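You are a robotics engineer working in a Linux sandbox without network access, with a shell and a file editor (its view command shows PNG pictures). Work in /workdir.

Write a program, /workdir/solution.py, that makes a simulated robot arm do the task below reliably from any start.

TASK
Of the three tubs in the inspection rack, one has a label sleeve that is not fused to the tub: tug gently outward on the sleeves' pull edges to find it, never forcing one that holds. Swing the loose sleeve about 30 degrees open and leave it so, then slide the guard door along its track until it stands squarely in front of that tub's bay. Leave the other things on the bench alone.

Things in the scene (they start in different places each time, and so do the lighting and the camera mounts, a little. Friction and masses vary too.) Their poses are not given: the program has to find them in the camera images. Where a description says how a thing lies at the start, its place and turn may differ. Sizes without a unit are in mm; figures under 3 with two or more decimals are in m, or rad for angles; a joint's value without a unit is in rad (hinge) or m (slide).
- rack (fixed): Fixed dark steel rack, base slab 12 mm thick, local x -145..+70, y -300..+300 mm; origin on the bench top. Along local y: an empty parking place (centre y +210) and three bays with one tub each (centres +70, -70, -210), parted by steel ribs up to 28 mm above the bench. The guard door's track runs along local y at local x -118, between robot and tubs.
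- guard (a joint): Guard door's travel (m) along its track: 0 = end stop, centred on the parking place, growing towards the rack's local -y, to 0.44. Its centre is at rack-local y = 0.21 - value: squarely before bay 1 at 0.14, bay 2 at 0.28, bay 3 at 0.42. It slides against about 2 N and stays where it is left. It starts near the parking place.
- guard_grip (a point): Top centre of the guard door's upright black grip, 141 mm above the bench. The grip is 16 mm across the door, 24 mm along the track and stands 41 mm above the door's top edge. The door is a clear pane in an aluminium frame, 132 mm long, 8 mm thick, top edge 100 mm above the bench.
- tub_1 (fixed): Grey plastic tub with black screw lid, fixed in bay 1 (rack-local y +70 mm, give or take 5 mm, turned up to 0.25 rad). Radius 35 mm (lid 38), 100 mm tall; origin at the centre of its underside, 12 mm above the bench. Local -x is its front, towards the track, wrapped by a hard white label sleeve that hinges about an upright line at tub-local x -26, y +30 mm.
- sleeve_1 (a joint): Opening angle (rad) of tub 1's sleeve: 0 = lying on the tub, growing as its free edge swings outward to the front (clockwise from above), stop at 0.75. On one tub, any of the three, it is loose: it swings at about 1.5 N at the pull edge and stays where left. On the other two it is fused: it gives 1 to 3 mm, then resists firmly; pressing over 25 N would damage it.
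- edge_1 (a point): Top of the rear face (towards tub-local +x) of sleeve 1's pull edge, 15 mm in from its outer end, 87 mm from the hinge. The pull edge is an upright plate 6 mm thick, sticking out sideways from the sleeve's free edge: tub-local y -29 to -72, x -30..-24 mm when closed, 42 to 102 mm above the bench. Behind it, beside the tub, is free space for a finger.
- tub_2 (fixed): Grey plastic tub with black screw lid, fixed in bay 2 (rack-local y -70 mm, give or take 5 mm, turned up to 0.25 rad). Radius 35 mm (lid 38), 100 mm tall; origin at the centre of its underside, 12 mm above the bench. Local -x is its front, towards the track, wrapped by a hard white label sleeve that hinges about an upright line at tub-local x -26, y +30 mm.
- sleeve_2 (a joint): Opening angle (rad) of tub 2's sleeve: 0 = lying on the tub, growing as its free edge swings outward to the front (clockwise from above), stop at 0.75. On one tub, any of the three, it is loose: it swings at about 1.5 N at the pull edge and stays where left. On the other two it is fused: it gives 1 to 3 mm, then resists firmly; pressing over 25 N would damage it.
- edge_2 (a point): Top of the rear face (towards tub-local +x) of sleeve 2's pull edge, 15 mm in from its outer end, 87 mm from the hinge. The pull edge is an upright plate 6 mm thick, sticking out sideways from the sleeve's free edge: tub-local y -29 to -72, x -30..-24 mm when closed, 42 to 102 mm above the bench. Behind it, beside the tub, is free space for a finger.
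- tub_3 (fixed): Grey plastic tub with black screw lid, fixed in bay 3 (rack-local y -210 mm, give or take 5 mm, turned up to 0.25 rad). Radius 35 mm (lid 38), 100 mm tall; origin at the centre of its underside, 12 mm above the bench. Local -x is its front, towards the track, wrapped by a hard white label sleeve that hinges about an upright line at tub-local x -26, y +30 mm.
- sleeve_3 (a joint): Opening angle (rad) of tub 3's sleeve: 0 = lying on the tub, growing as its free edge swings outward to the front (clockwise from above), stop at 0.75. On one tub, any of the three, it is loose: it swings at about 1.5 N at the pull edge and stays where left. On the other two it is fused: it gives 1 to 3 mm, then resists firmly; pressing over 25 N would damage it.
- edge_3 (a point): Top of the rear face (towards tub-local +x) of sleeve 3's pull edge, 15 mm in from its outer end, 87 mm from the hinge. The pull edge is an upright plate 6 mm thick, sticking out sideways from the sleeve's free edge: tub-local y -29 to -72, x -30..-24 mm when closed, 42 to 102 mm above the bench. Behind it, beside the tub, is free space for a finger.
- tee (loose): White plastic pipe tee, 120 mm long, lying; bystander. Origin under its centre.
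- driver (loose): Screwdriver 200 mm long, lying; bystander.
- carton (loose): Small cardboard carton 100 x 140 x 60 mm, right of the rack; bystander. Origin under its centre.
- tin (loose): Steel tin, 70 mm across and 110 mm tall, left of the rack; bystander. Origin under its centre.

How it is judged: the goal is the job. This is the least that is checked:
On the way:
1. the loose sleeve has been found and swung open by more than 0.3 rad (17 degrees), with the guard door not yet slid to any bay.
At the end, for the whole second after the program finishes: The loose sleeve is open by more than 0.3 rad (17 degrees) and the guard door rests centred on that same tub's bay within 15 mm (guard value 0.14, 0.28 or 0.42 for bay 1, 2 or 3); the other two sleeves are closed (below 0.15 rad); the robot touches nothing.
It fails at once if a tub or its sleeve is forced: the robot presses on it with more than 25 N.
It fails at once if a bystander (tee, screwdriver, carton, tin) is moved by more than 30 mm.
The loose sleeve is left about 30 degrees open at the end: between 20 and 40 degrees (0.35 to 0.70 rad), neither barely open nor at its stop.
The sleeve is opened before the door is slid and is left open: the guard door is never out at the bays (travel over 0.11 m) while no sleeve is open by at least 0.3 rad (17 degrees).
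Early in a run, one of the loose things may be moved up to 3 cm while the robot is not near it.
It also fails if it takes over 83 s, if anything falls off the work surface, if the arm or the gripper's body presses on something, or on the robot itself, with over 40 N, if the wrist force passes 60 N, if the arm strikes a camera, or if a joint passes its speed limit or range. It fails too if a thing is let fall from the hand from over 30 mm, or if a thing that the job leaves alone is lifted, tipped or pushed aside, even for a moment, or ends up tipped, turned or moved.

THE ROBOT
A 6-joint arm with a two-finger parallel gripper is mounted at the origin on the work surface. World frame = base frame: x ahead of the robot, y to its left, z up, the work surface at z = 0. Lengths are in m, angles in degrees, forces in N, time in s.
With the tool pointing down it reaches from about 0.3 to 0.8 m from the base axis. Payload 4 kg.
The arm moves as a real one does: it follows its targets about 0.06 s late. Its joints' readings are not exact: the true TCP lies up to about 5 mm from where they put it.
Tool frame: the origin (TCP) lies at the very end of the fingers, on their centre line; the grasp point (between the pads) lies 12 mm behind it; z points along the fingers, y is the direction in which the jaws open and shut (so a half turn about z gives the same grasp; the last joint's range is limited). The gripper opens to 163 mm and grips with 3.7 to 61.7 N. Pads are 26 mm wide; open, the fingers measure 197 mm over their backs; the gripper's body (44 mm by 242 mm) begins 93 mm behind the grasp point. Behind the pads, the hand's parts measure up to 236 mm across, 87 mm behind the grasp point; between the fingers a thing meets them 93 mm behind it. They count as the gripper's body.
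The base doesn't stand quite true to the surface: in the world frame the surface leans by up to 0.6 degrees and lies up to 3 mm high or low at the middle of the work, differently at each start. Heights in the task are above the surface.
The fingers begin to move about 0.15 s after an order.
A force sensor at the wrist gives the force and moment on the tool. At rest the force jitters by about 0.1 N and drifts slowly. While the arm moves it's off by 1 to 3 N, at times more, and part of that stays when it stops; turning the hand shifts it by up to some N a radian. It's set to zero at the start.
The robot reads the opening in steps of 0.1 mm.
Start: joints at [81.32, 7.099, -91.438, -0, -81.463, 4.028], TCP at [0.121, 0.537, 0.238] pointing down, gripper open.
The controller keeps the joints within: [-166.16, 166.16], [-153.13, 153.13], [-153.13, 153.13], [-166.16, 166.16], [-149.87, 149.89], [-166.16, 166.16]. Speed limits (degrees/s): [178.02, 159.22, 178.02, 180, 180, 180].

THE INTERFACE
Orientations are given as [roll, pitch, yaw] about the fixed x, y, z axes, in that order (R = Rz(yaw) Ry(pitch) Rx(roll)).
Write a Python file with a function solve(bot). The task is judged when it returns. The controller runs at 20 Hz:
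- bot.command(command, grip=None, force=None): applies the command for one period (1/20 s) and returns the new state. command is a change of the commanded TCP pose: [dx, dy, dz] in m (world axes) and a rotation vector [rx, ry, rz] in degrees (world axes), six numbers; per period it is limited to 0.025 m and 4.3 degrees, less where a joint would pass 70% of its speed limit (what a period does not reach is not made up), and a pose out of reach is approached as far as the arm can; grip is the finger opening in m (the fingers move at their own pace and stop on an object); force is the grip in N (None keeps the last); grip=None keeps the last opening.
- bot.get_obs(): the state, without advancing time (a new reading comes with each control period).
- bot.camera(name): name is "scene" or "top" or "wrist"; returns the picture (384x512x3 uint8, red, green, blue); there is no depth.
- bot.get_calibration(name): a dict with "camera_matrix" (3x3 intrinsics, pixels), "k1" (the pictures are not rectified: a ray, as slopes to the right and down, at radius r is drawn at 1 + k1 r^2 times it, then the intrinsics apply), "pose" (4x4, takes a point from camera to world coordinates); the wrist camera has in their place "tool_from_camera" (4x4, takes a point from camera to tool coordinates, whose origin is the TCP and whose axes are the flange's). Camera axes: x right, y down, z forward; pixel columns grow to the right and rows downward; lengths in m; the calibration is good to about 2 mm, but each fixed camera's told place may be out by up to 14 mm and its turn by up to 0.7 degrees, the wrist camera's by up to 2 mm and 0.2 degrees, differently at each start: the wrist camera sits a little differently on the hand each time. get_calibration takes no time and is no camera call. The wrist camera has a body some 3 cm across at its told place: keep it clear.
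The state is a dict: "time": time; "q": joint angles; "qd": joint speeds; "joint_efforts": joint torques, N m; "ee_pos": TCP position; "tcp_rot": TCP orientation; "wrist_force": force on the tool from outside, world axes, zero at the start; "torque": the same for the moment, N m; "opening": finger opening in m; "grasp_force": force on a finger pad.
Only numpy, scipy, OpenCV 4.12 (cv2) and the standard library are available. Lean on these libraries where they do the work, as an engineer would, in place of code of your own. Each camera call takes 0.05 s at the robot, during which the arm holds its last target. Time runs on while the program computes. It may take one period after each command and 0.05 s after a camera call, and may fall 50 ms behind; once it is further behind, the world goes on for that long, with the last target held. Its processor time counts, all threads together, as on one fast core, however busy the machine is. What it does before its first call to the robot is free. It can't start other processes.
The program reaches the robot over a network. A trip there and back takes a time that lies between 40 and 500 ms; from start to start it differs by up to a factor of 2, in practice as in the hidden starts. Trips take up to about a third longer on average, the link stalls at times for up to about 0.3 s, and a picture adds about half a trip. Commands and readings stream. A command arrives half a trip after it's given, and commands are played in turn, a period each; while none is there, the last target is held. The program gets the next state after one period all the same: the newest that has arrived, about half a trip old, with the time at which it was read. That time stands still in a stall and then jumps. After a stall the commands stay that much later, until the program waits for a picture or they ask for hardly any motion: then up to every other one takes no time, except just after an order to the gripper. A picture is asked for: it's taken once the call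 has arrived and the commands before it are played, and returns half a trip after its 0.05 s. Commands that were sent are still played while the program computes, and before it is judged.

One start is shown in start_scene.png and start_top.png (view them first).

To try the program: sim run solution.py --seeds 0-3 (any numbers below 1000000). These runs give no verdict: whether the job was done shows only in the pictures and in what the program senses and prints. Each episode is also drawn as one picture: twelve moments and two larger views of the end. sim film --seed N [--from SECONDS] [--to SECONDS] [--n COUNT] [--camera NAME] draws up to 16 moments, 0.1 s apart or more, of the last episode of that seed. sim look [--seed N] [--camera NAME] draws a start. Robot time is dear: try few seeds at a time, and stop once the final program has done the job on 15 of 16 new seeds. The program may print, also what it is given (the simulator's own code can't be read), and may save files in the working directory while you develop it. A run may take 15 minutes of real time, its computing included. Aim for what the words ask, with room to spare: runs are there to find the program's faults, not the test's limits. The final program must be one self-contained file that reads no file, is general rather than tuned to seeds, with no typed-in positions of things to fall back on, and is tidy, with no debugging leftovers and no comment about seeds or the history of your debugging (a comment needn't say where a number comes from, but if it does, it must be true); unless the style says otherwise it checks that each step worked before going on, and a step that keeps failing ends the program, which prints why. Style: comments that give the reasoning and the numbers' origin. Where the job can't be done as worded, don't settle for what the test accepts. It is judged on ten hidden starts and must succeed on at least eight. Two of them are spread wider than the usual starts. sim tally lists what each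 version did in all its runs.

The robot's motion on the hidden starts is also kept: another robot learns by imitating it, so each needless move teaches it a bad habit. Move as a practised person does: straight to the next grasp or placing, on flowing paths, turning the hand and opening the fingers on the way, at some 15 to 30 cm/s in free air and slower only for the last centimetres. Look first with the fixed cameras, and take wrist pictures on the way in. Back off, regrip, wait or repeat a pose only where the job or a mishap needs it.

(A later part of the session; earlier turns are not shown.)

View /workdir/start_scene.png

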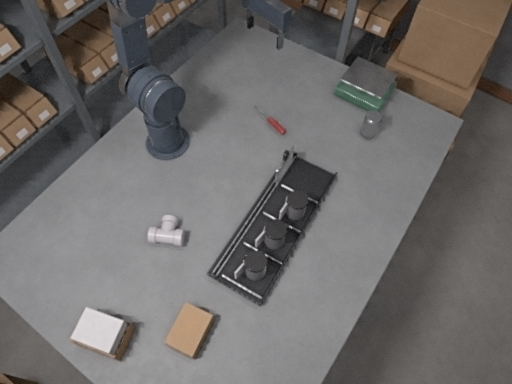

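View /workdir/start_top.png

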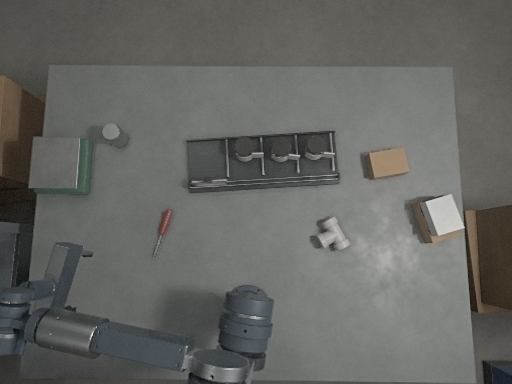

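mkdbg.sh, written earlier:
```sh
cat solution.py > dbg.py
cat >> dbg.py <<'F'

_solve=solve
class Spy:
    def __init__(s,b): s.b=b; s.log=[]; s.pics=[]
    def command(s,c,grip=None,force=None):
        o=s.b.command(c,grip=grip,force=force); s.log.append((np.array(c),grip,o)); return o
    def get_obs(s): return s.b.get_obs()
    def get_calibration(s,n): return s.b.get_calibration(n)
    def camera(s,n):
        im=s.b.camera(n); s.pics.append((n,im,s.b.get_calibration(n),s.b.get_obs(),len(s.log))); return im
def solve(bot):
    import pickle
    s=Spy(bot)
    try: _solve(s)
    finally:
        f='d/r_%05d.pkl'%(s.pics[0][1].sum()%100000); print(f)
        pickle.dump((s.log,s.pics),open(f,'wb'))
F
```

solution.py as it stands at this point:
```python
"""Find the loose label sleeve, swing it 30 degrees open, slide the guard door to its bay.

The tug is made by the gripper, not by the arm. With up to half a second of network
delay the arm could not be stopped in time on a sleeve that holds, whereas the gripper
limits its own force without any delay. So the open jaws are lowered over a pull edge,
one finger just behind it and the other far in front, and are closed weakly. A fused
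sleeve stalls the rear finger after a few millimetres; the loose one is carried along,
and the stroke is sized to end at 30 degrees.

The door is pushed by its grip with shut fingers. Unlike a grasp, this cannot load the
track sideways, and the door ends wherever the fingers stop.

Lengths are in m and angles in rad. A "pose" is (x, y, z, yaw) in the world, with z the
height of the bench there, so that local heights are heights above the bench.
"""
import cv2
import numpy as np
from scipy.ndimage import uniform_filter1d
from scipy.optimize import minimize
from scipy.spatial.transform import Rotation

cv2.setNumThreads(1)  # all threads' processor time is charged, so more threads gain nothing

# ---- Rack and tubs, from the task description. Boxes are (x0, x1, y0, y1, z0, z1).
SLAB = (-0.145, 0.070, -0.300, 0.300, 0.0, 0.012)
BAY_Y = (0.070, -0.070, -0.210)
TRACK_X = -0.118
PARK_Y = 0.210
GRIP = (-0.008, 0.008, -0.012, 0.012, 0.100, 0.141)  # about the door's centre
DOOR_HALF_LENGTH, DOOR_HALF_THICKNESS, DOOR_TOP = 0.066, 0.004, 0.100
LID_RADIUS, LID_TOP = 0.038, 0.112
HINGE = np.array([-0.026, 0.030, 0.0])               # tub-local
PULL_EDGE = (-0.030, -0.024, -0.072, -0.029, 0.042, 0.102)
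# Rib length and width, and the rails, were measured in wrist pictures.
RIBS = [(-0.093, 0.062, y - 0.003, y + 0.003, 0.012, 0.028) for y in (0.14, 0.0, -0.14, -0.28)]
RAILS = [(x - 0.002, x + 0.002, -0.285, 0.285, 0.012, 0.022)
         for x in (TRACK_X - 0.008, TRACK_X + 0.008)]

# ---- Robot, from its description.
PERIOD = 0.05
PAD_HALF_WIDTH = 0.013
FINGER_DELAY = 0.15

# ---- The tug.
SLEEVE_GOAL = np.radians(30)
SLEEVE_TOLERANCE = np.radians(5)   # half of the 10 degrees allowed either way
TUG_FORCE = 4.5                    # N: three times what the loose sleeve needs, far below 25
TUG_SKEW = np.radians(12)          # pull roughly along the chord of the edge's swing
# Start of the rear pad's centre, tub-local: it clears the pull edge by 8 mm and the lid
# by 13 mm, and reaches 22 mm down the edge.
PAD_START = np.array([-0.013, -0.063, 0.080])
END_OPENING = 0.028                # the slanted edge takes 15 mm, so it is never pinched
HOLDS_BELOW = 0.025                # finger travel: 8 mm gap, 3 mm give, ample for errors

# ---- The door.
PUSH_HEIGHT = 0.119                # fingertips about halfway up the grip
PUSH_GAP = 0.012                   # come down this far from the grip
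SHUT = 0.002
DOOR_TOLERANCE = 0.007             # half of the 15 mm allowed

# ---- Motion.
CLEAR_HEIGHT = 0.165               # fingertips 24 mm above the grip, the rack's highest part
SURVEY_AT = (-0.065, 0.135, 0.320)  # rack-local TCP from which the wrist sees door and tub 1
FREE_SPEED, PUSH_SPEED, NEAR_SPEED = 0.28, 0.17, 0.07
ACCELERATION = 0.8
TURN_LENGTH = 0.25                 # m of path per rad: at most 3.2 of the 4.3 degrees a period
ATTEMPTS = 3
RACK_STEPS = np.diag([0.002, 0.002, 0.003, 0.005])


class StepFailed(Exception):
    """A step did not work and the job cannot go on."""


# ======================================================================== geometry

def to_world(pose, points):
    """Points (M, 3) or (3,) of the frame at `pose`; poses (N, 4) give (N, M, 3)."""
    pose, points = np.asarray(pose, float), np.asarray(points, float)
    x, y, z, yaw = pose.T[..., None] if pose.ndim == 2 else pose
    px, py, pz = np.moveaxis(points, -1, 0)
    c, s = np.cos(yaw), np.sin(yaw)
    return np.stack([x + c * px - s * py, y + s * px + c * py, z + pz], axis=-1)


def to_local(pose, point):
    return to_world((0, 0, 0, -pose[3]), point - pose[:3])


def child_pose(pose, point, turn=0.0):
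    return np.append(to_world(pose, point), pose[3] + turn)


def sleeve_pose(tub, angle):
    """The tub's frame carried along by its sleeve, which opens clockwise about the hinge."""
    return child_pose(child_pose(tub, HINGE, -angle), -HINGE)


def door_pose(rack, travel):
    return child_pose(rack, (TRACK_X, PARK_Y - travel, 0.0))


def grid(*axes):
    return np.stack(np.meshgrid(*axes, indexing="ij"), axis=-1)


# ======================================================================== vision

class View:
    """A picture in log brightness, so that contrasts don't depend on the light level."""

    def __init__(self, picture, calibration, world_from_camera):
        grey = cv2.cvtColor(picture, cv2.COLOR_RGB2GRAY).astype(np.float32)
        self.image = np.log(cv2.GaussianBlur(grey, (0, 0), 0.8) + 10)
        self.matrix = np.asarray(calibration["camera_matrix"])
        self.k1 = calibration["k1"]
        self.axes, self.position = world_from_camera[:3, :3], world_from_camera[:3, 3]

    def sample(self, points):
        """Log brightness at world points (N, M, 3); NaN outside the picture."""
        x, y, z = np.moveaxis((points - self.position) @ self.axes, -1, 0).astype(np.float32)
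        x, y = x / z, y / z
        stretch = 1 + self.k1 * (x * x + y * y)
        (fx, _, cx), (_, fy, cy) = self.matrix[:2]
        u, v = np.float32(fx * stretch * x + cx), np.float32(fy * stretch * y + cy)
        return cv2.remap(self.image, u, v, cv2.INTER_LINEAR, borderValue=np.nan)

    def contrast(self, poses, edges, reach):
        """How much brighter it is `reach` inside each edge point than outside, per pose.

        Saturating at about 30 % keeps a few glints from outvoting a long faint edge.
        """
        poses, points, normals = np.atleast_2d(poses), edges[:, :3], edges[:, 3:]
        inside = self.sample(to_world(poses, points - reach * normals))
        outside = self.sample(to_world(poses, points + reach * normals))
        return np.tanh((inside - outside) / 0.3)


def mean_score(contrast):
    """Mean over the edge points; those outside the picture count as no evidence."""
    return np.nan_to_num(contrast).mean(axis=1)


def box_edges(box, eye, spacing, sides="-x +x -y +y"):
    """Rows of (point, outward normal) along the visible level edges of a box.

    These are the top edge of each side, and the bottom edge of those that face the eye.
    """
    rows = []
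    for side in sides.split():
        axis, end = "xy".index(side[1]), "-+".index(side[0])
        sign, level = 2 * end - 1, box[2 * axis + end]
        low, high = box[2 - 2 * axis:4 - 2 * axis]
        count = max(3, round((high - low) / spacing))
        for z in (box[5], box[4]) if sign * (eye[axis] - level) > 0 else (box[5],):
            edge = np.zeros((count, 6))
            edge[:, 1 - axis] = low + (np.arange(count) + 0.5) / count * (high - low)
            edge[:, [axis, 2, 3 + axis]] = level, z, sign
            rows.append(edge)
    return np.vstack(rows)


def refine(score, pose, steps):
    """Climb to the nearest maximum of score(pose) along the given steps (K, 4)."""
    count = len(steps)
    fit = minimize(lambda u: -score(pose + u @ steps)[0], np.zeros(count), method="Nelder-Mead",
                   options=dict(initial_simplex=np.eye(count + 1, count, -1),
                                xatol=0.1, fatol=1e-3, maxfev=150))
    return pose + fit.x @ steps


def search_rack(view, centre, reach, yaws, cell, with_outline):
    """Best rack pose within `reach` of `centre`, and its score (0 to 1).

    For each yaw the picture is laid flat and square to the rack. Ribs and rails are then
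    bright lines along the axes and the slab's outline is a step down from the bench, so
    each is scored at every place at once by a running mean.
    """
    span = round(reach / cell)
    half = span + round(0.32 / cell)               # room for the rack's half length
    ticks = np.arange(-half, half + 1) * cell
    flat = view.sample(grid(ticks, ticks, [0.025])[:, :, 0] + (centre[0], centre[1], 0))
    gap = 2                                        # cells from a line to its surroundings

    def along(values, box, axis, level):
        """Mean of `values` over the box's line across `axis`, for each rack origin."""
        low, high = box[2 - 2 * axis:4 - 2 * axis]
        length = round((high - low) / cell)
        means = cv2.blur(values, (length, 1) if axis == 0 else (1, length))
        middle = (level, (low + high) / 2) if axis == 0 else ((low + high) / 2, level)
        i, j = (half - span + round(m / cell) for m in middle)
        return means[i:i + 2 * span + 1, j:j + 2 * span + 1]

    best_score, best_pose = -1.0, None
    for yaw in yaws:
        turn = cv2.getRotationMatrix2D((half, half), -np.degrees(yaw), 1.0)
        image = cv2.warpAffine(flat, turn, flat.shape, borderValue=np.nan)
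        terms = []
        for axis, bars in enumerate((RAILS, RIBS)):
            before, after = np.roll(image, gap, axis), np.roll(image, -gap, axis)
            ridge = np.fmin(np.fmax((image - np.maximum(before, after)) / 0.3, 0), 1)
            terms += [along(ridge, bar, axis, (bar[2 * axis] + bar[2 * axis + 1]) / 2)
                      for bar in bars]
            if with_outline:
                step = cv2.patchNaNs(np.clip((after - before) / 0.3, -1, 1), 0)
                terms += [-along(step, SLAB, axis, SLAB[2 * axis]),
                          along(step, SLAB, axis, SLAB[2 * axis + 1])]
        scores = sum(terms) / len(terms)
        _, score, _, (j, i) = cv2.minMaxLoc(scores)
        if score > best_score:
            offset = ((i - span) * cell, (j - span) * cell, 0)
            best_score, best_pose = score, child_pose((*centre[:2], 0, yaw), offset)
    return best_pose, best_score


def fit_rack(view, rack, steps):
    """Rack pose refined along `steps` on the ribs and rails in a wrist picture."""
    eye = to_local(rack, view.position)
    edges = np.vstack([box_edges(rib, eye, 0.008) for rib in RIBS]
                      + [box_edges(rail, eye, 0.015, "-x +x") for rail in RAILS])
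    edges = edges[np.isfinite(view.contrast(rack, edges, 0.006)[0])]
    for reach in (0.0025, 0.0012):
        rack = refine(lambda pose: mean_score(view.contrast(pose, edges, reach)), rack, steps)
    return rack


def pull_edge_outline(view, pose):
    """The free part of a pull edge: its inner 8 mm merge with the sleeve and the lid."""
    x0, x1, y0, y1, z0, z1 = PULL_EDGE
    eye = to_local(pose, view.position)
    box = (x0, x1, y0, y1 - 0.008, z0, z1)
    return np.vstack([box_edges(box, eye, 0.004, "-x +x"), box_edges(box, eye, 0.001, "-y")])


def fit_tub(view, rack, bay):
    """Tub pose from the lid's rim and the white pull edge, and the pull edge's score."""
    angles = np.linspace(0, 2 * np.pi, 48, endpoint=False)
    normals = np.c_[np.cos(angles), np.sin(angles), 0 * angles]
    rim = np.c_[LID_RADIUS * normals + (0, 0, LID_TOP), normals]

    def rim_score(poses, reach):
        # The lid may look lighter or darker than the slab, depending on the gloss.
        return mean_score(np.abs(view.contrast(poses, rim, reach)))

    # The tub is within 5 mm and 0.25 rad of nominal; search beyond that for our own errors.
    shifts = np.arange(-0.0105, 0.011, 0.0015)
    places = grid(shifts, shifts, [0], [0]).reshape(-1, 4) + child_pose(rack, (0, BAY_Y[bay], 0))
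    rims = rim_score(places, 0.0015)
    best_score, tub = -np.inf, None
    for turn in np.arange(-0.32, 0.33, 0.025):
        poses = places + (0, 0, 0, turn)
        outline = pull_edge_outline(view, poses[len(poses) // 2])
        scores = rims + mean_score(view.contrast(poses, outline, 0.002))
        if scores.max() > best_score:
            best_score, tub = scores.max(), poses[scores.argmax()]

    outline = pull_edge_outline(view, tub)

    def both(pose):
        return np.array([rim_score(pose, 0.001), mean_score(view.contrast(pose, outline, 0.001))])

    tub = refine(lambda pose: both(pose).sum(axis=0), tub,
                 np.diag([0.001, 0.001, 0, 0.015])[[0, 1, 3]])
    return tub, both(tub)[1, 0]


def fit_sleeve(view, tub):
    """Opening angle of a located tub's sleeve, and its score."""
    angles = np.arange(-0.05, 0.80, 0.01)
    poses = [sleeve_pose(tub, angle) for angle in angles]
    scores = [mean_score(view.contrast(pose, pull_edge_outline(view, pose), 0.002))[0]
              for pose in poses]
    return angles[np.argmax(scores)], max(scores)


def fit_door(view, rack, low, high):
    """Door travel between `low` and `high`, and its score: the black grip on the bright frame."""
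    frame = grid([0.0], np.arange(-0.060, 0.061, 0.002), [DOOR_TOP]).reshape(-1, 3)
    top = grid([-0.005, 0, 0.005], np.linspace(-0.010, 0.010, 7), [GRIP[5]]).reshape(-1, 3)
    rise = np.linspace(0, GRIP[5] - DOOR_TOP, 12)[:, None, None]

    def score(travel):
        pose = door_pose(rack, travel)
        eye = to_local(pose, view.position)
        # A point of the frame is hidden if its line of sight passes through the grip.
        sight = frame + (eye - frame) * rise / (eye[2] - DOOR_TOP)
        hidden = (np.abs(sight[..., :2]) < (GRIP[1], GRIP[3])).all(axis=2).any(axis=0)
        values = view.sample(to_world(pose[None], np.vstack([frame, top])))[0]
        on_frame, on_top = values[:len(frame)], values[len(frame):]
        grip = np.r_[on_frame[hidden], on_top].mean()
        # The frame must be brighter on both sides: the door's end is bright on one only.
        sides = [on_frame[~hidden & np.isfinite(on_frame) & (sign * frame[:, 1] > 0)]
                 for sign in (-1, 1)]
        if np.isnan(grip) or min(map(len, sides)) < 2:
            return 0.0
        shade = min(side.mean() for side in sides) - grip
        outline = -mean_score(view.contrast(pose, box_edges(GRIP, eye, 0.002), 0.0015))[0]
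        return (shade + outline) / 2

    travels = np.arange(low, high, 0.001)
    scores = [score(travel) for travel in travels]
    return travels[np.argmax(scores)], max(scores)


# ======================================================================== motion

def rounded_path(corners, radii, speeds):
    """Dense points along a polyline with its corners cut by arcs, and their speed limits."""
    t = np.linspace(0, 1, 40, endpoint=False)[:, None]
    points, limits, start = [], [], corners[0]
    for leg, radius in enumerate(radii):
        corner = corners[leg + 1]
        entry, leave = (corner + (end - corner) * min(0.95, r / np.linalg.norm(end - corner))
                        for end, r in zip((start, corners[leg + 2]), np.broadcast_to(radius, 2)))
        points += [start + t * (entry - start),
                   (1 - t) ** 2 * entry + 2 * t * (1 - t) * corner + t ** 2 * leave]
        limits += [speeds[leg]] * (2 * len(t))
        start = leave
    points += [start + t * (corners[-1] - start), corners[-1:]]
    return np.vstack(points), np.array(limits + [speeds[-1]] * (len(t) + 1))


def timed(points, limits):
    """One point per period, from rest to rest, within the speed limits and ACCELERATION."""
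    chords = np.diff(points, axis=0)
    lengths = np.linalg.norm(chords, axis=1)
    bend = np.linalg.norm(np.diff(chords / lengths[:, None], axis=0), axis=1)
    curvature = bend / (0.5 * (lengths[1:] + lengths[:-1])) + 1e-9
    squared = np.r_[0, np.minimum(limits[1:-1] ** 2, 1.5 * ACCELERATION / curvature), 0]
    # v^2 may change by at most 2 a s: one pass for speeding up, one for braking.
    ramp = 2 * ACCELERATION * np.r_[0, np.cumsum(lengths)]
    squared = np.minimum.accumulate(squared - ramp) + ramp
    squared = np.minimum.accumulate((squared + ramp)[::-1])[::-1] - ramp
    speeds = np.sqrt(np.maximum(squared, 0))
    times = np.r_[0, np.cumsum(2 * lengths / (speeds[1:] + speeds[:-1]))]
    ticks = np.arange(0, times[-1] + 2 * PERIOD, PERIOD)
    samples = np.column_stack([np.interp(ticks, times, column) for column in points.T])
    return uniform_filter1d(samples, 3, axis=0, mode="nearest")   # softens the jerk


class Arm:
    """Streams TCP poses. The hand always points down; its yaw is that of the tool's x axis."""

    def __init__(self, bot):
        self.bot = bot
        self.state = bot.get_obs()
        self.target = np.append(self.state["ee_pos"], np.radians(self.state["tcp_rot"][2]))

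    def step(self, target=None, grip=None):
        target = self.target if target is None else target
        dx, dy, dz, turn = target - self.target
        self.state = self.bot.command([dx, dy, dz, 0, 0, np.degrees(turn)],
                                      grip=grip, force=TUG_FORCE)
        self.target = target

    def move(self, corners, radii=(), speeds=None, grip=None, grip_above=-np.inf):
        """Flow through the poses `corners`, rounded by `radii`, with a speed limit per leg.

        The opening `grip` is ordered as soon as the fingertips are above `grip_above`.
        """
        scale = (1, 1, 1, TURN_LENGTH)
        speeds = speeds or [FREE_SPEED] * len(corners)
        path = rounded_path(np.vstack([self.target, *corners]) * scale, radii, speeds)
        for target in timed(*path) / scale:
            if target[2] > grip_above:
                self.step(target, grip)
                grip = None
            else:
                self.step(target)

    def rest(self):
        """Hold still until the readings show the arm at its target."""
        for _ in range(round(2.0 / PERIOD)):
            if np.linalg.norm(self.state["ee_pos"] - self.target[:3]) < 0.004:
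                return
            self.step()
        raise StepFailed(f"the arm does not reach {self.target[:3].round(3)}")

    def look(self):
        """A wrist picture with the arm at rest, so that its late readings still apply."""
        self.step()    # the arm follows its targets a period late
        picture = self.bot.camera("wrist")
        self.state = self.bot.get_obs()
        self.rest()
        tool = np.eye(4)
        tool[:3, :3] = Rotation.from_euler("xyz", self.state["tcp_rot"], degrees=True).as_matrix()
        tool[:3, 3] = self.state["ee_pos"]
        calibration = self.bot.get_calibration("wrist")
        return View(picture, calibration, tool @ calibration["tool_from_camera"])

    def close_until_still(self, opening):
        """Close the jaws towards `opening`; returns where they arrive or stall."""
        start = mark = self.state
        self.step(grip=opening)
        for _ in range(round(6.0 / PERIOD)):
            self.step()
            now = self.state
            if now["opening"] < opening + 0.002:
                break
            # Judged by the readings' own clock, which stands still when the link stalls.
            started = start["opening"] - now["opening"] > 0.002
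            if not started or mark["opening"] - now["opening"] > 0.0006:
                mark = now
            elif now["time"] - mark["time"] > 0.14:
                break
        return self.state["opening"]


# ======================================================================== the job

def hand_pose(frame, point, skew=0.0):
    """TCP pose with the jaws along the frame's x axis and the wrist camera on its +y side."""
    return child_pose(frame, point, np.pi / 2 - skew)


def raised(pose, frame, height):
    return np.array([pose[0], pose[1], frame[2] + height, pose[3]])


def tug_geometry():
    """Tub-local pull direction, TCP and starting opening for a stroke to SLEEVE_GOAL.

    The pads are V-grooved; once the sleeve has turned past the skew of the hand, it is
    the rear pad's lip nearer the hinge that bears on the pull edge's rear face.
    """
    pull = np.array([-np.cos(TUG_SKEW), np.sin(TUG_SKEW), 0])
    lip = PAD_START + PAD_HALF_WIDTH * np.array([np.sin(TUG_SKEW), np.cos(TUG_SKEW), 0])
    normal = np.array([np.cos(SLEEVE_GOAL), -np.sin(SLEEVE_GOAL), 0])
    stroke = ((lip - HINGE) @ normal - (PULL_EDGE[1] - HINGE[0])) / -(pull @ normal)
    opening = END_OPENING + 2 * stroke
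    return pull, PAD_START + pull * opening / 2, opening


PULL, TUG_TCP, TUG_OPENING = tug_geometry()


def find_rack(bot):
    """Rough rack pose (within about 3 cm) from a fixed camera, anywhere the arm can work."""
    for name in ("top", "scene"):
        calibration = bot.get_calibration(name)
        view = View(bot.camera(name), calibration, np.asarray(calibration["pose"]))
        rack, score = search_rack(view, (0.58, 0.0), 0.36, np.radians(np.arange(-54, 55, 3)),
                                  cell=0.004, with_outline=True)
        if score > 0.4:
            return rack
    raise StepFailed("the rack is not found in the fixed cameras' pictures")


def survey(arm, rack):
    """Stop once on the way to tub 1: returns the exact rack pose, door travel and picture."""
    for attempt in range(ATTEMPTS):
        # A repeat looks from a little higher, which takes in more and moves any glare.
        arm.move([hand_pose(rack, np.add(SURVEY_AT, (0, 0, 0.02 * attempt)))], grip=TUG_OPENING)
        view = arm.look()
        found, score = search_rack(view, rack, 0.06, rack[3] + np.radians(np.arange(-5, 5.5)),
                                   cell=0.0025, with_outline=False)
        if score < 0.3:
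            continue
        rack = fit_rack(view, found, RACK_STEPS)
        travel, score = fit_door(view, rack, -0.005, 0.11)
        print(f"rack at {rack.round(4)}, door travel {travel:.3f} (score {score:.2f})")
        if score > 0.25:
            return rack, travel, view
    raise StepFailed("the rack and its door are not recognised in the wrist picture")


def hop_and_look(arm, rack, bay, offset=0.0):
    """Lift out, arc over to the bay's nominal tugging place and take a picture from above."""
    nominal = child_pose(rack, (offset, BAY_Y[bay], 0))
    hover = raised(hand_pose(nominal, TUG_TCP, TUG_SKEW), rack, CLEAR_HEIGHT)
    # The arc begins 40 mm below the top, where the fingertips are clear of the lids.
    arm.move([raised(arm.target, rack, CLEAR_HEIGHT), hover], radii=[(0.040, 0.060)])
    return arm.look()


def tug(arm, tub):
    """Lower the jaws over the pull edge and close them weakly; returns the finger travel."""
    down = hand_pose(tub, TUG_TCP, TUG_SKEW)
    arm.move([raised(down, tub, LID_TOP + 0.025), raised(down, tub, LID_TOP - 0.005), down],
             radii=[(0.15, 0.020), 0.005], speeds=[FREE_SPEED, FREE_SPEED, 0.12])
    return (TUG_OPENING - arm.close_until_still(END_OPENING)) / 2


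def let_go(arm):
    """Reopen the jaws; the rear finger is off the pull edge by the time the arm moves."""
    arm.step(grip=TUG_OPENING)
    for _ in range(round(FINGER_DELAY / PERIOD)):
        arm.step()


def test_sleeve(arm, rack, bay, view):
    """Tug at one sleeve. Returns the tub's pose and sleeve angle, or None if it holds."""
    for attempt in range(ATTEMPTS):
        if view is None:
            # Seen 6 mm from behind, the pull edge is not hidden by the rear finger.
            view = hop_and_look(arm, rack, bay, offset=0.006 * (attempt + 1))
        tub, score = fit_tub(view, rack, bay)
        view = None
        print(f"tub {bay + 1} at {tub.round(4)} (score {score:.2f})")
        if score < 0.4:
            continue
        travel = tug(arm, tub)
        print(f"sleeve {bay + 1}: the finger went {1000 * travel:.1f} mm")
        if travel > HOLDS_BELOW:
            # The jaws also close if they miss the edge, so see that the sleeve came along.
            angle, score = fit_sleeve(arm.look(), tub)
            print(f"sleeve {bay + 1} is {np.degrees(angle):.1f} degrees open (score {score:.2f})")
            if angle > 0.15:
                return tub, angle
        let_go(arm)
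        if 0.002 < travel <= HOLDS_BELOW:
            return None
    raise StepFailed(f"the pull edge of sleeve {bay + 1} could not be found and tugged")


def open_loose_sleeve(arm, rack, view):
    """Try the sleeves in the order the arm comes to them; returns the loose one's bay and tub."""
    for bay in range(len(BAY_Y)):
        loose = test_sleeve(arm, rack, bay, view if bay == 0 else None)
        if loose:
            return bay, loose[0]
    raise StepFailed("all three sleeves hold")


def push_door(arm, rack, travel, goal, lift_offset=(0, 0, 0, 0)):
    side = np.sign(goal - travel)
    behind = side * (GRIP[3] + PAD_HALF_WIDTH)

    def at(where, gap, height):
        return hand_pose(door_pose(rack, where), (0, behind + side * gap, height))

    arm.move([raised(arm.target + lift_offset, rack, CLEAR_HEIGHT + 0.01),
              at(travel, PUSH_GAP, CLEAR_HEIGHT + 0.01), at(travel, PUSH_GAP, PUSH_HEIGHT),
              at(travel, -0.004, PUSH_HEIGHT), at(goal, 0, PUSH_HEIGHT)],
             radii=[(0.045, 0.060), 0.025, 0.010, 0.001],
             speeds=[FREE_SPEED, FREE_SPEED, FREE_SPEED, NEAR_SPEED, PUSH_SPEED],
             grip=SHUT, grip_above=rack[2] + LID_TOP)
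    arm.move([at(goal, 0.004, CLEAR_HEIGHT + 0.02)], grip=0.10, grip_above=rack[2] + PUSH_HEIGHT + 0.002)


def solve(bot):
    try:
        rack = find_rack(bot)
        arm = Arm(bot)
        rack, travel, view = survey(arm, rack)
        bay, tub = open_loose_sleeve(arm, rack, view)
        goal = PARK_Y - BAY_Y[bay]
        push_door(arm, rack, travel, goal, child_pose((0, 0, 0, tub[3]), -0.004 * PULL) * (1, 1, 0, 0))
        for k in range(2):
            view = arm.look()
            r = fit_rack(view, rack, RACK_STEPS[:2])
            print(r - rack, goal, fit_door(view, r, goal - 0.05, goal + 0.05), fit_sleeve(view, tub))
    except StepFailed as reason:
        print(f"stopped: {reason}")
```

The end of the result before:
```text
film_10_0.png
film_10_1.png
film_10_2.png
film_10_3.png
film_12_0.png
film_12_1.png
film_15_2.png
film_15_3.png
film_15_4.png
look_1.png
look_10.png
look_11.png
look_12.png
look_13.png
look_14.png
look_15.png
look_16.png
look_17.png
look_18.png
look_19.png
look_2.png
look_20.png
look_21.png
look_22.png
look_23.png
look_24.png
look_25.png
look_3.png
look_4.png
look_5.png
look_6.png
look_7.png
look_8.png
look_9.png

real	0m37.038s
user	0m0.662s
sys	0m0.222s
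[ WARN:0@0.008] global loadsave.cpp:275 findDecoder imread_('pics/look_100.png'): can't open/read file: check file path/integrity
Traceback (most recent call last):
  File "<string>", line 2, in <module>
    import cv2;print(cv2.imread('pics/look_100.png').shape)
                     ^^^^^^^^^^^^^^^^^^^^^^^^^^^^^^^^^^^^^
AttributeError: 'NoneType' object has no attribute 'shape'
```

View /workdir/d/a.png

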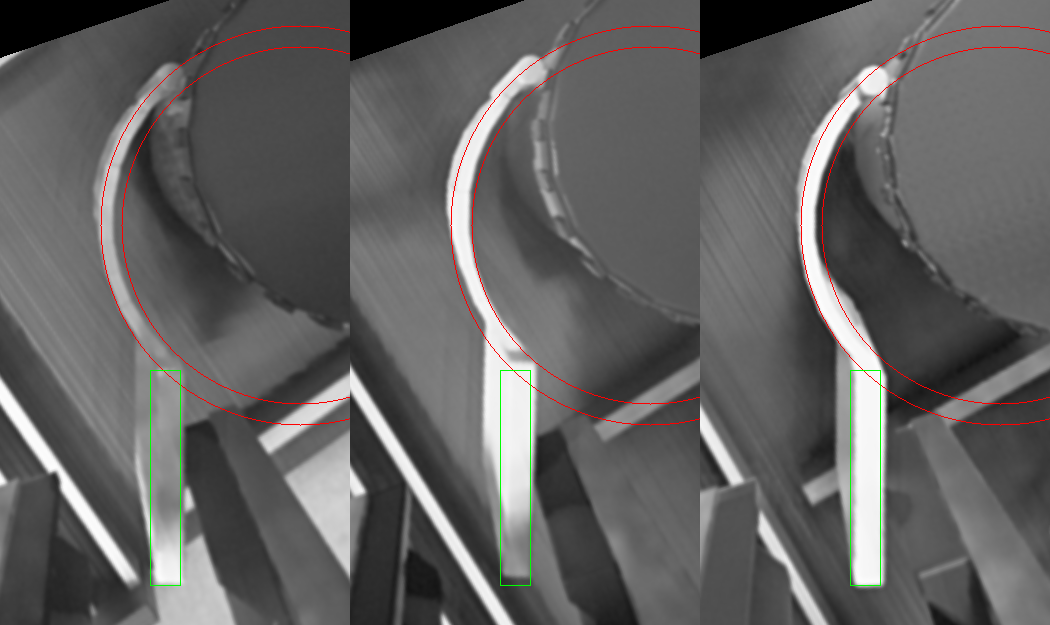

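```bash
cd /workdir; cat > m3.py <<'E'
from solution import *
import pickle,glob
np.set_printoptions(precision=3,suppress=True,linewidth=200)
c=pickle.load(open(sorted(glob.glob('d/start*'))[0],'rb'))['top'][0]
out=[]
for i in range(2,26):
    im=cv2.imread(f'pics/look_{i}.png'); im=cv2.resize(im,(512,384),interpolation=cv2.INTER_AREA)
    v=View(im[...,::-1].copy(),c,c['pose'])
    r,s=search_rack(v,(0.58, 0.0), 0.36, np.radians(np.arange(-54, 55, 3)),.004,True)
    print(i,r,round(s,2),round(np.degrees(r[3]-np.arctan2(r[1],r[0]))))
    P=to_world(r,[[-.145,-.3,0],[.07,-.3,0],[.07,.3,0],[-.145,.3,0]]); q=(P-v.position)@v.axes; uv=q[:,:2]/q[:,2:]*v.matrix[0,0]+v.matrix[:2,2]
    cv2.polylines(im,[uv.round().astype(np.int32)],True,(0,0,255)); out.append(im[60:270,70:440])
cv2.imwrite('d/a.png',np.vstack([np.hstack(out[i:i+4]) for i in range(0,24,4)]))
E
python3 m3.py
```

View /workdir/d/a.png

```text
2 [ 0.619 -0.045  0.    -0.209] 0.6 -8
3 [0.645 0.1   0.    0.209] 0.59 3
4 [0.502 0.112 0.    0.052] 0.74 -10
5 [0.5   0.112 0.    0.105] 0.74 -7
6 [0.597 0.114 0.    0.209] 0.62 1
7 [0.583 0.033 0.    0.157] 0.48 6
8 [ 0.572 -0.02   0.     0.   ] 0.85 2
9 [ 0.591 -0.01   0.    -0.157] 0.8 -8
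10 [ 0.556 -0.085  0.     0.052] 0.51 12
11 [ 0.504 -0.067  0.    -0.262] 0.77 -7
12 [ 0.559  0.044  0.    -0.157] 0.74 -13
13 [ 0.532 -0.136  0.    -0.314] 0.81 -4
14 [ 0.557  0.023  0.    -0.262] 0.74 -17
15 [0.51  0.033 0.    0.157] 0.71 5
16 [ 0.567 -0.096  0.    -0.262] 0.56 -5
17 [ 0.507 -0.085  0.    -0.105] 0.59 4
18 [ 0.643 -0.03   0.    -0.209] 0.44 -9
19 [ 0.493 -0.06   0.    -0.314] 0.8 -11
20 [0.507 0.161 0.    0.105] 0.65 -12
21 [ 0.517  0.107  0.    -0.209] 0.68 -24
22 [0.618 0.056 0.    0.105] 0.77 1
23 [ 0.576 -0.116  0.    -0.314] 0.76 -7
24 [ 0.682 -0.027  0.    -0.105] 0.52 -4
25 [0.569 0.067 0.    0.157] 0.71 2
```

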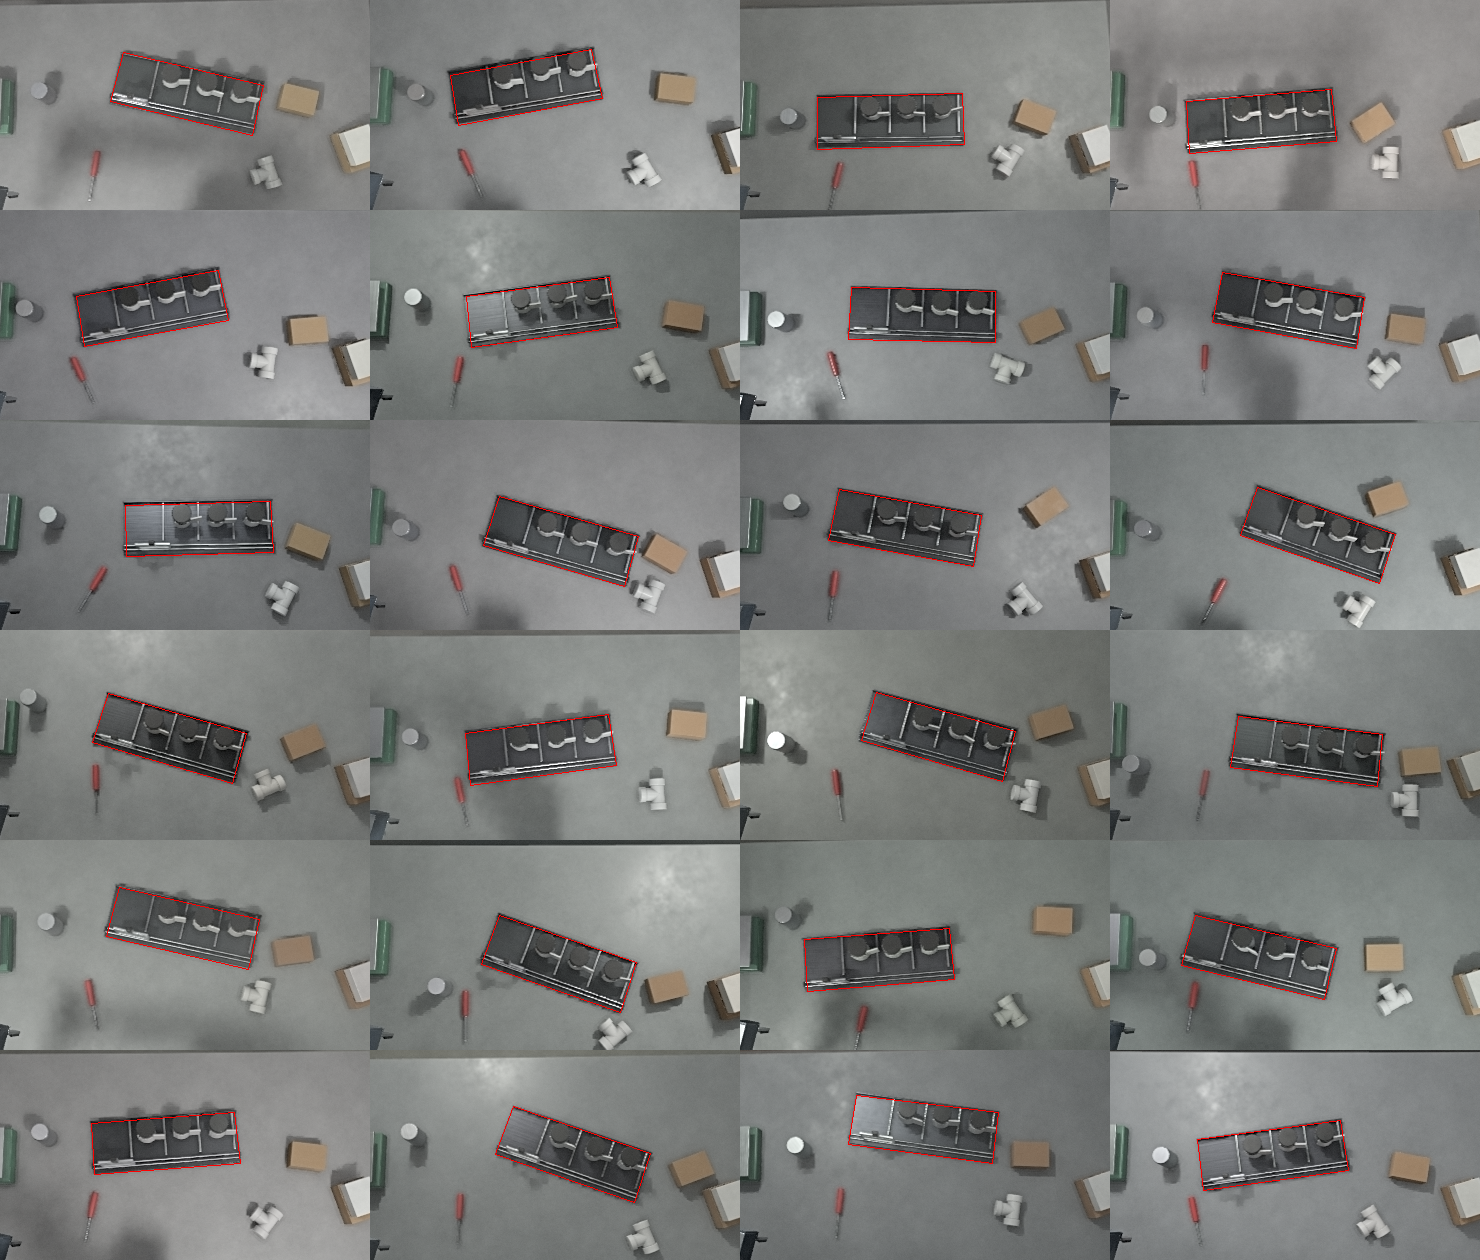

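```bash
cd /workdir; cat > edit.py <<'E'
s=open('solution.py').read()
def between(s,a,b,new): 
    i=s.index(a); j=s.index(b,i) if b else len(s); return s[:i]+new+s[j:]
s=between(s,'# Rib length and width','class StepFailed','''# The ribs' length and width, the rails and the sleeve's radii were measured in wrist pictures.
RIBS = [(-0.093, 0.062, y - 0.003, y + 0.003, 0.012, 0.028) for y in (0.14, 0.0, -0.14, -0.28)]
RAILS = [(x - 0.002, x + 0.002, -0.285, 0.285, 0.012, 0.022)
         for x in (TRACK_X - 0.008, TRACK_X + 0.008)]
SLEEVE_RADII = (0.037, 0.0405)

# ---- Robot, from its description.
PERIOD = 0.05
PAD_HALF_WIDTH = 0.013
FINGER_DELAY = 0.15
# The weakest grip. One finger alone gets both fingers' share, 7.4 N: five times what the
# loose sleeve needs and under a third of the 25 N that damages a fused one.
GRIP_FORCE = 3.7

# ---- The tug.
SLEEVE_GOAL = np.radians(30)
SLEEVE_TOLERANCE = np.radians(6)   # of the 10 degrees allowed either way
# The hand is turned a little the way the sleeve swings, so the finger slides less far out
# along the pull edge. Much more, and the edge's corner would wedge in the pad's V-groove.
TUG_SKEW = np.radians(4)
# Start of the rear pad's centre, tub-local: it clears the pull edge by 9 mm and the lid by
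# 11 mm, about twice the arm's 5 mm error, and reaches 20 mm down the edge.
PAD_START = np.array([-0.014, -0.061, 0.082])
TUG_LEVER = 0.087                  # hinge to the finger's contact, roughly
END_OPENING = 0.030                # the slanted edge takes 15 mm, so it is never pinched
EDGE_SLACK = END_OPENING - 0.015
RELEASE = 0.005                    # how far a finger backs off what it has pushed
HOLDS_BELOW = 0.025                # finger travel: 9 mm gap, 3 mm give, as much again for errors

# ---- The door.
PUSH_HEIGHT = 0.120                # fingertips halfway up the grip
PUSH_GAP = 0.012                   # come down this far from the grip
SHUT = 0.002
PEEK_OPENING = 0.10                # lets the wrist camera see grip and sleeve between the fingers
DOOR_TOLERANCE = 0.009             # of the 15 mm allowed

# ---- Motion.
CLEAR_HEIGHT = 0.168               # fingertips 27 mm above the grip, the rack's highest part
SURVEY_AT = (-0.065, 0.135, 0.320)  # rack-local TCP from which the wrist sees door and tub 1
FREE_SPEED, PUSH_SPEED, NEAR_SPEED = 0.28, 0.18, 0.09   # m/s
ACCELERATION = 0.8                 # m/s^2; gentle enough that the door doesn't coast ahead
TURN_LENGTH = 0.25                 # m of path per rad: at most 3.2 of the 4.3 degrees a period
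ATTEMPTS = 3


''')
s=s.replace('''def fit_rack(view, rack, steps):
    """Rack pose refined along `steps` on the ribs and rails in a wrist picture."""''','''def fit_rack(view, rack, shift_only=False):
    """Rack pose refined on the ribs and rails in a wrist picture.

    A close-up shows too little of the rack to tell its height and yaw: use `shift_only`.
    """
    steps = np.diag([0.002, 0.002, 0.003, 0.005])[:2 if shift_only else 4]''')
s=between(s,'def pull_edge_outline','def fit_door','''def arc_edges(radius, height, angles, outward=1):
    """Rows of (point, normal) on a level circle about the tub's axis."""
    radial = np.c_[np.cos(angles), np.sin(angles), np.zeros_like(angles)]
    return np.c_[radius * radial + (0, 0, height), outward * radial]


def pull_edge_outline(view, pose):
    """The free part of a pull edge: its inner 8 mm merge with the sleeve and the lid."""
    x0, x1, y0, y1, z0, z1 = PULL_EDGE
    eye = to_local(pose, view.position)
    box = (x0, x1, y0, y1 - 0.008, z0, z1)
    return np.vstack([box_edges(box, eye, 0.004, "-x +x"), box_edges(box, eye, 0.001, "-y")])


def fit_tub(view, rack, bay):
    """Tub pose from the lid's rim and the white pull edge, and the pull edge's score."""
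    rim = arc_edges(LID_RADIUS, LID_TOP, np.radians(np.arange(0, 360, 7.5)))

    def rim_score(poses, reach):
        # The lid may look lighter or darker than the slab, depending on the gloss.
        return mean_score(np.abs(view.contrast(poses, rim, reach)))

    def edge_score(poses, reach):
        outline = pull_edge_outline(view, np.atleast_2d(poses).mean(axis=0))
        return mean_score(view.contrast(poses, outline, reach))

    # The tub is within 5 mm and 0.25 rad of nominal; search beyond that for our own errors.
    shifts = np.arange(-0.012, 0.0125, 0.0015)
    places = grid(shifts, shifts, [0], [0]).reshape(-1, 4) + child_pose(rack, (0, BAY_Y[bay], 0))
    turns = np.arange(-0.35, 0.36, 0.025)
    scores = rim_score(places, 0.0015) + [edge_score(places + (0, 0, 0, turn), 0.002)
                                          for turn in turns]
    turn, place = np.unravel_index(scores.argmax(), scores.shape)
    tub = refine(lambda pose: rim_score(pose, 0.001) + edge_score(pose, 0.001),
                 places[place] + (0, 0, 0, turns[turn]),
                 np.diag([0.001, 0.001, 0, 0.015])[[0, 1, 3]])
    return tub, edge_score(tub, 0.001)[0]


def fit_sleeve(view, tub):
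    """Opening angle of a located tub's sleeve, and its score.

    The sleeve's curved top counts too, as the pull edge may lie in the fingers' shadow.
    """
    front = np.radians(np.arange(165, 220, 4))
    curve = np.vstack([arc_edges(radius, PULL_EDGE[5], front, outward)
                       for radius, outward in zip(SLEEVE_RADII, (-1, 1))])

    def score(angle):
        pose = sleeve_pose(tub, angle)
        edges = np.vstack([curve, pull_edge_outline(view, pose)])
        return mean_score(view.contrast(pose, edges, 0.002))[0]

    return best_of(np.arange(-0.05, 0.80, 0.01), score)


''')
s=s.replace('''    travels = np.arange(low, high, 0.001)
    scores = [score(travel) for travel in travels]
    return travels[np.argmax(scores)], max(scores)
''','''    return best_of(np.arange(low, high, 0.001), score)
''').replace('''def search_rack(''','''def best_of(values, score):
    scores = [score(value) for value in values]
    return values[np.argmax(scores)], max(scores)


def search_rack(''').replace("force=TUG_FORCE","force=GRIP_FORCE")
s=between(s,'def rounded_path','def timed','''class Via(NamedTuple):
    """A pose on a path, the speed up to it, and how far before and after it the arc reaches."""
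    pose: np.ndarray
    speed: float = FREE_SPEED
    arc: tuple = (0.005, 0.005)


def rounded_path(start, vias):
    """Dense points along a polyline with its corners cut by arcs, and their speed limits."""
    t = np.linspace(0, 1, 40, endpoint=False)[:, None]
    points, limits = [], []
    for (corner, speed, arc), following in zip(vias, vias[1:]):
        entry, leave = (corner + (end - corner) * min(0.95, r / np.linalg.norm(end - corner))
                        for end, r in zip((start, following.pose), arc))
        points += [start + t * (entry - start),
                   (1 - t) ** 2 * entry + 2 * t * (1 - t) * corner + t ** 2 * leave]
        limits += [speed] * (2 * len(t))
        start = leave
    points += [start + t * (vias[-1].pose - start), vias[-1].pose]
    return np.vstack(points), np.array(limits + [vias[-1].speed] * (len(t) + 1))


''')
s=s.replace('import cv2\n','from typing import NamedTuple\n\nimport cv2\n')
s=between(s,'    def move(','    def rest','''    def move(self, *vias, grip=None, grip_above=-np.inf):
        """Flow through `vias`, ordering `grip` once the fingertips are above `grip_above`."""
        scale = np.array([1, 1, 1, TURN_LENGTH])
        previous = [self.target] + [via.pose for via in vias]
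        vias = [via._replace(pose=via.pose * scale) for via, before in zip(vias, previous)
                if np.linalg.norm(via.pose - before) > 1e-4]
        if not vias:
            return
        for target in timed(*rounded_path(self.target * scale, vias)) / scale:
            if target[2] > grip_above:
                self.step(target, grip)
                grip = None
            else:
                self.step(target)

''')
s=between(s,'def raised',None,'''def raised(pose, frame, height):
    """`pose` moved straight up or down to `height` above the bench."""
    return np.array([pose[0], pose[1], frame[2] + height, pose[3]])


def way_out(arm, rack):
    """Straight up out of the rack; the arc begins only at the height of the lids' tops."""
    height = max(CLEAR_HEIGHT, arm.target[2] - rack[2])
    return Via(raised(arm.target, rack, height), arc=(CLEAR_HEIGHT - LID_TOP - 0.008, 0.060))


def tug_geometry():
    """Tub-local pull direction, TCP and starting opening for a stroke to SLEEVE_GOAL.

    It is the rear pad's lip nearer the hinge that bears on the pull edge's rear face.
    """
    pull = np.array([-np.cos(TUG_SKEW), np.sin(TUG_SKEW), 0])
    lip = PAD_START + PAD_HALF_WIDTH * np.array([np.sin(TUG_SKEW), np.cos(TUG_SKEW), 0])
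    normal = np.array([np.cos(SLEEVE_GOAL), -np.sin(SLEEVE_GOAL), 0])
    stroke = ((lip - HINGE) @ normal - (PULL_EDGE[1] - HINGE[0])) / -(pull @ normal)
    opening = END_OPENING + 2 * stroke
    return pull, PAD_START + pull * opening / 2, opening


PULL, TUG_TCP, TUG_OPENING = tug_geometry()


def find_rack(bot):
    """Rough rack pose (within about 3 cm) from the fixed cameras, wherever the arm can work."""
    best_rack, best_score = None, 0.3
    for name in ("top", "scene"):
        calibration = bot.get_calibration(name)
        view = View(bot.camera(name), calibration, np.asarray(calibration["pose"]))
        rack, score = search_rack(view, (0.58, 0.0), 0.30, np.radians(np.arange(-50, 51, 2)),
                                  cell=0.004, with_outline=True)
        if score > best_score:
            best_rack, best_score = rack, score
        if best_score > 0.5:       # the second camera is only needed when the slab glares
            break
    if best_rack is None:
        raise StepFailed("the rack is not found in the fixed cameras' pictures")
    return best_rack


def survey(arm, rack):
    """One wrist picture on the way to tub 1: returns exact rack pose, door travel and view."""
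    for attempt in range(ATTEMPTS):
        # A repeat looks from a little higher, which takes in more and moves any glare.
        at = np.add(SURVEY_AT, (0, 0, 0.025 * attempt))
        arm.move(Via(hand_pose(rack, at)), grip=TUG_OPENING)
        view = arm.look()
        found, score = search_rack(view, rack, 0.06, rack[3] + np.radians(np.arange(-5, 6)),
                                   cell=0.0025, with_outline=False)
        if score < 0.2:
            continue
        rack = fit_rack(view, found)
        travel, door_score = fit_door(view, rack, -0.005, 0.11)
        print(f"rack at {describe(rack)} (score {score:.2f}), "
              f"door travel {1000 * travel:.0f} mm (score {door_score:.2f})")
        if door_score > 0.2:
            return rack, travel, view
    raise StepFailed("the rack and its door are not recognised in the wrist picture")


def look_down_on(arm, rack, bay, attempt):
    """Arc over to the bay's nominal tugging place and take a picture from just above it."""
    # A little to the rear, the rear finger hides no pull edge, however the tub is turned.
    # A repeat shifts further, for a different view.
    nominal = child_pose(rack, (0.006 + 0.010 * attempt, BAY_Y[bay], 0))
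    hover = raised(hand_pose(nominal, TUG_TCP, TUG_SKEW), rack, CLEAR_HEIGHT)
    arm.move(way_out(arm, rack), Via(hover))
    return arm.look()


def tug(arm, tub):
    """Lower the jaws over the pull edge and close them weakly; returns the finger travel."""
    down = hand_pose(tub, TUG_TCP, TUG_SKEW)
    # The hand is lined up 8 mm above the lids and slows only for the last 2 cm.
    arm.move(Via(raised(down, tub, LID_TOP + 0.028), arc=(0.15, 0.020)),
             Via(raised(down, tub, PULL_EDGE[5])), Via(down, NEAR_SPEED))
    return (TUG_OPENING - arm.close_until_still(END_OPENING)) / 2


def reopen(arm, opening):
    """Open the jaws and wait out their delay, so that nothing rubs when the arm moves."""
    arm.step(grip=opening)
    for _ in range(round(FINGER_DELAY / PERIOD) - 1):
        arm.step()


def check_swing(arm, tub):
    """After a full stroke: whether the sleeve came along. If so, it is left at its goal."""
    arm.step(grip=END_OPENING + 2 * RELEASE)       # lets go while the picture is taken
    for _ in range(ATTEMPTS):
        angle, score = fit_sleeve(arm.look(), tub)
        print(f"  it is {np.degrees(angle):.0f} degrees open (score {score:.2f})")
        if score < 0.25:
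            continue
        if angle < 0.1:
            return False
        error = SLEEVE_GOAL - angle
        if abs(error) < SLEEVE_TOLERANCE:
            return True
        # This sleeve is known to be loose, so the arm may nudge it, with either finger.
        shift = error * TUG_LEVER + (RELEASE if error > 0 else -RELEASE - EDGE_SLACK)
        start, way = arm.target, child_pose((0, 0, 0, tub[3]), PULL) * (1, 1, 0, 0)
        arm.move(Via(start + shift * way, NEAR_SPEED))
        arm.move(Via(start + error * TUG_LEVER * way, NEAR_SPEED))
    raise StepFailed("the loose sleeve is not seen to be about 30 degrees open")


def try_sleeve(arm, rack, bay, view):
    """Tug at one sleeve. Returns the tub's pose if it has swung open, None if it holds."""
    for attempt in range(ATTEMPTS):
        tub, score = fit_tub(view or look_down_on(arm, rack, bay, attempt), rack, bay)
        view = None
        print(f"tub {bay + 1} at {describe(tub)} (score {score:.2f})")
        if score < 0.35:
            continue
        travel = tug(arm, tub)
        print(f"  the finger went {1000 * travel:.0f} mm")
        # The jaws also close if they miss the edge, so a long stroke is checked by eye.
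        if travel > HOLDS_BELOW and check_swing(arm, tub):
            return tub
        reopen(arm, TUG_OPENING)
        if 0.002 < travel <= HOLDS_BELOW:
            print("  it holds")
            return None
    raise StepFailed(f"the pull edge of sleeve {bay + 1} could not be found and tugged")


def open_loose_sleeve(arm, rack, view):
    """Try the sleeves in the order the arm comes to them; returns the loose one's bay and tub."""
    for bay in range(len(BAY_Y)):
        tub = try_sleeve(arm, rack, bay, view if bay == 0 else None)
        if tub is not None:
            return bay, tub
    raise StepFailed("all three sleeves hold")


def push_door(arm, rack, travel, goal):
    """In one sweep, come down behind the grip and push it from `travel` to `goal`; lift off."""
    side = np.sign(goal - travel)

    def behind(where, gap, height):
        along = side * (GRIP[3] + PAD_HALF_WIDTH + gap)
        return hand_pose(door_pose(rack, where), (0, along, height))

    arm.move(way_out(arm, rack),
             Via(behind(travel, PUSH_GAP, CLEAR_HEIGHT), arc=(0.025, 0.025)),
             Via(behind(travel, PUSH_GAP, PUSH_HEIGHT), arc=(0.012, 0.010)),
             Via(behind(travel, -0.004, PUSH_HEIGHT), NEAR_SPEED),
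             Via(behind(goal, 0, PUSH_HEIGHT), PUSH_SPEED),
             grip=SHUT, grip_above=rack[2] + LID_TOP)
    arm.move(Via(behind(goal, RELEASE, PUSH_HEIGHT)), Via(behind(goal, RELEASE, CLEAR_HEIGHT + 0.015)),
             grip=PEEK_OPENING)


def slide_door(arm, rack, travel, bay):
    """Bring the door squarely before the bay; returns the picture that shows it there."""
    goal = PARK_Y - BAY_Y[bay]
    for _ in range(ATTEMPTS):
        push_door(arm, rack, travel, goal)
        view = arm.look()
        rack = fit_rack(view, rack, shift_only=True)
        travel, score = fit_door(view, rack, goal - 0.06, goal + 0.04)
        print(f"door travel {1000 * travel:.0f} mm for {1000 * goal:.0f} (score {score:.2f})")
        if score < 0.15:
            raise StepFailed("the door is not seen near its bay after the push")
        if abs(travel - goal) < DOOR_TOLERANCE:
            return view
    raise StepFailed("the door does not come to rest before its bay")


def solve(bot):
    try:
        rack = find_rack(bot)
        arm = Arm(bot)
        rack, travel, view = survey(arm, rack)
        bay, tub = open_loose_sleeve(arm, rack, view)
        view = slide_door(arm, rack, travel, bay)
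        angle, _ = fit_sleeve(view, tub)
        print(f"finished: door before bay {bay + 1}, sleeve {np.degrees(angle):.0f} degrees open")
    except StepFailed as reason:
        print(f"stopped: {reason}")
''')
s=s.replace('''def grid(''','''def describe(pose):
    x, y, z = 1000 * pose[:3]
    return f"({x:.0f}, {y:.0f}, {z:.0f}) mm, {np.degrees(pose[3]):.1f} degrees"


def grid(''')
s=s.replace('''    arm.move(Via(behind(goal, RELEASE, PUSH_HEIGHT)), Via(behind(goal, RELEASE, CLEAR_HEIGHT + 0.015)),
             grip=PEEK_OPENING)''','''    arm.move(Via(behind(goal, RELEASE, PUSH_HEIGHT), arc=(RELEASE, 0.015)),
             Via(behind(goal, RELEASE, CLEAR_HEIGHT + 0.015)), grip=PEEK_OPENING)''')
open('solution.py','w').write(s)
E
python3 edit.py; sh mkdbg.sh; python3 -c "
from solution import *
print(PULL,TUG_TCP,TUG_OPENING)"; sim run dbg.py --seeds 105,108,116,122
```

```text
[-0.99756405  0.06975647  0.        ] [-0.082453  -0.0562133  0.082    ] 0.13724031859266206
seed 105: ran (10.72 s, 0.28 s of it while the program computed)
  peaks (forces smoothed over 0.04 s; joint_speed as a share of its limit): {'wrist_N': 4.48, 'joint_speed': 0.24}
  printed:
    rack at (593, 40, -0) mm, 9.3 degrees (score 0.48), door travel 14 mm (score 0.61)
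    tub 1 at (585, 106, -0) mm, 8.4 degrees (score 0.91)
      the finger went 53 mm
      it is 36 degrees open (score 0.50)
    door travel 139 mm for 140 (score 0.88)
    finished: door before bay 1, sleeve 28 degrees open
    d/r_18612.pkl
seed 108: ran (11.97 s, 0.31 s of it while the program computed)
  peaks (forces smoothed over 0.04 s; joint_speed as a share of its limit): {'wrist_N': 4.61, 'joint_speed': 0.24}
  printed:
    rack at (590, -78, -1) mm, 2.9 degrees (score 0.54), door travel 33 mm (score 0.64)
    tub 1 at (588, -14, -1) mm, 10.7 degrees (score 0.89)
      the finger went 53 mm
      it is 36 degrees open (score 0.45)
      it is 33 degrees open (score 0.42)
    door travel 140 mm for 140 (score 0.76)
    finished: door before bay 1, sleeve 25 degrees open
    d/r_75295.pkl
seed 116: ran (19.68 s, 0.34 s of it while the program computed)
  peaks (forces smoothed over 0.04 s; joint_speed as a share of its limit): {'wrist_N': 9.77, 'joint_speed': 0.23}
  printed:
    rack at (639, -46, -0) mm, -13.1 degrees (score 0.50), door travel 24 mm (score 0.67)
    tub 1 at (650, 20, -0) mm, -8.4 degrees (score 0.72)
      the finger went 11 mm
      it holds
    tub 2 at (618, -117, -0) mm, -20.6 degrees (score 0.76)
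      the finger went 11 mm
      it holds
    tub 3 at (594, -252, -0) mm, -11.6 degrees (score 0.59)
      the finger went 53 mm
      it is 33 degrees open (score 0.69)
    door travel 418 mm for 420 (score 0.69)
    finished: door before bay 3, sleeve 32 degrees open
    d/r_91881.pkl
seed 122: ran (10.84 s, 0.32 s of it while the program computed)
  peaks (forces smoothed over 0.04 s; joint_speed as a share of its limit): {'wrist_N': 4.69, 'joint_speed': 0.2}
  printed:
    rack at (683, -38, -3) mm, -8.9 degrees (score 0.55), door travel 34 mm (score 0.63)
    tub 1 at (697, 33, -3) mm, -19.3 degrees (score 0.90)
      the finger went 53 mm
      it is 30 degrees open (score 0.97)
    door travel 139 mm for 140 (score 0.53)
    finished: door before bay 1, sleeve 31 degrees open
    d/r_21656.pkl
seed 105 drawn, picture: /workdir/pics/film_19_105.png
seed 108 drawn, picture: /workdir/pics/film_19_108.png
seed 116 drawn, picture: /workdir/pics/film_19_116.png
seed 122 drawn, picture: /workdir/pics/film_19_122.png
4 run
```

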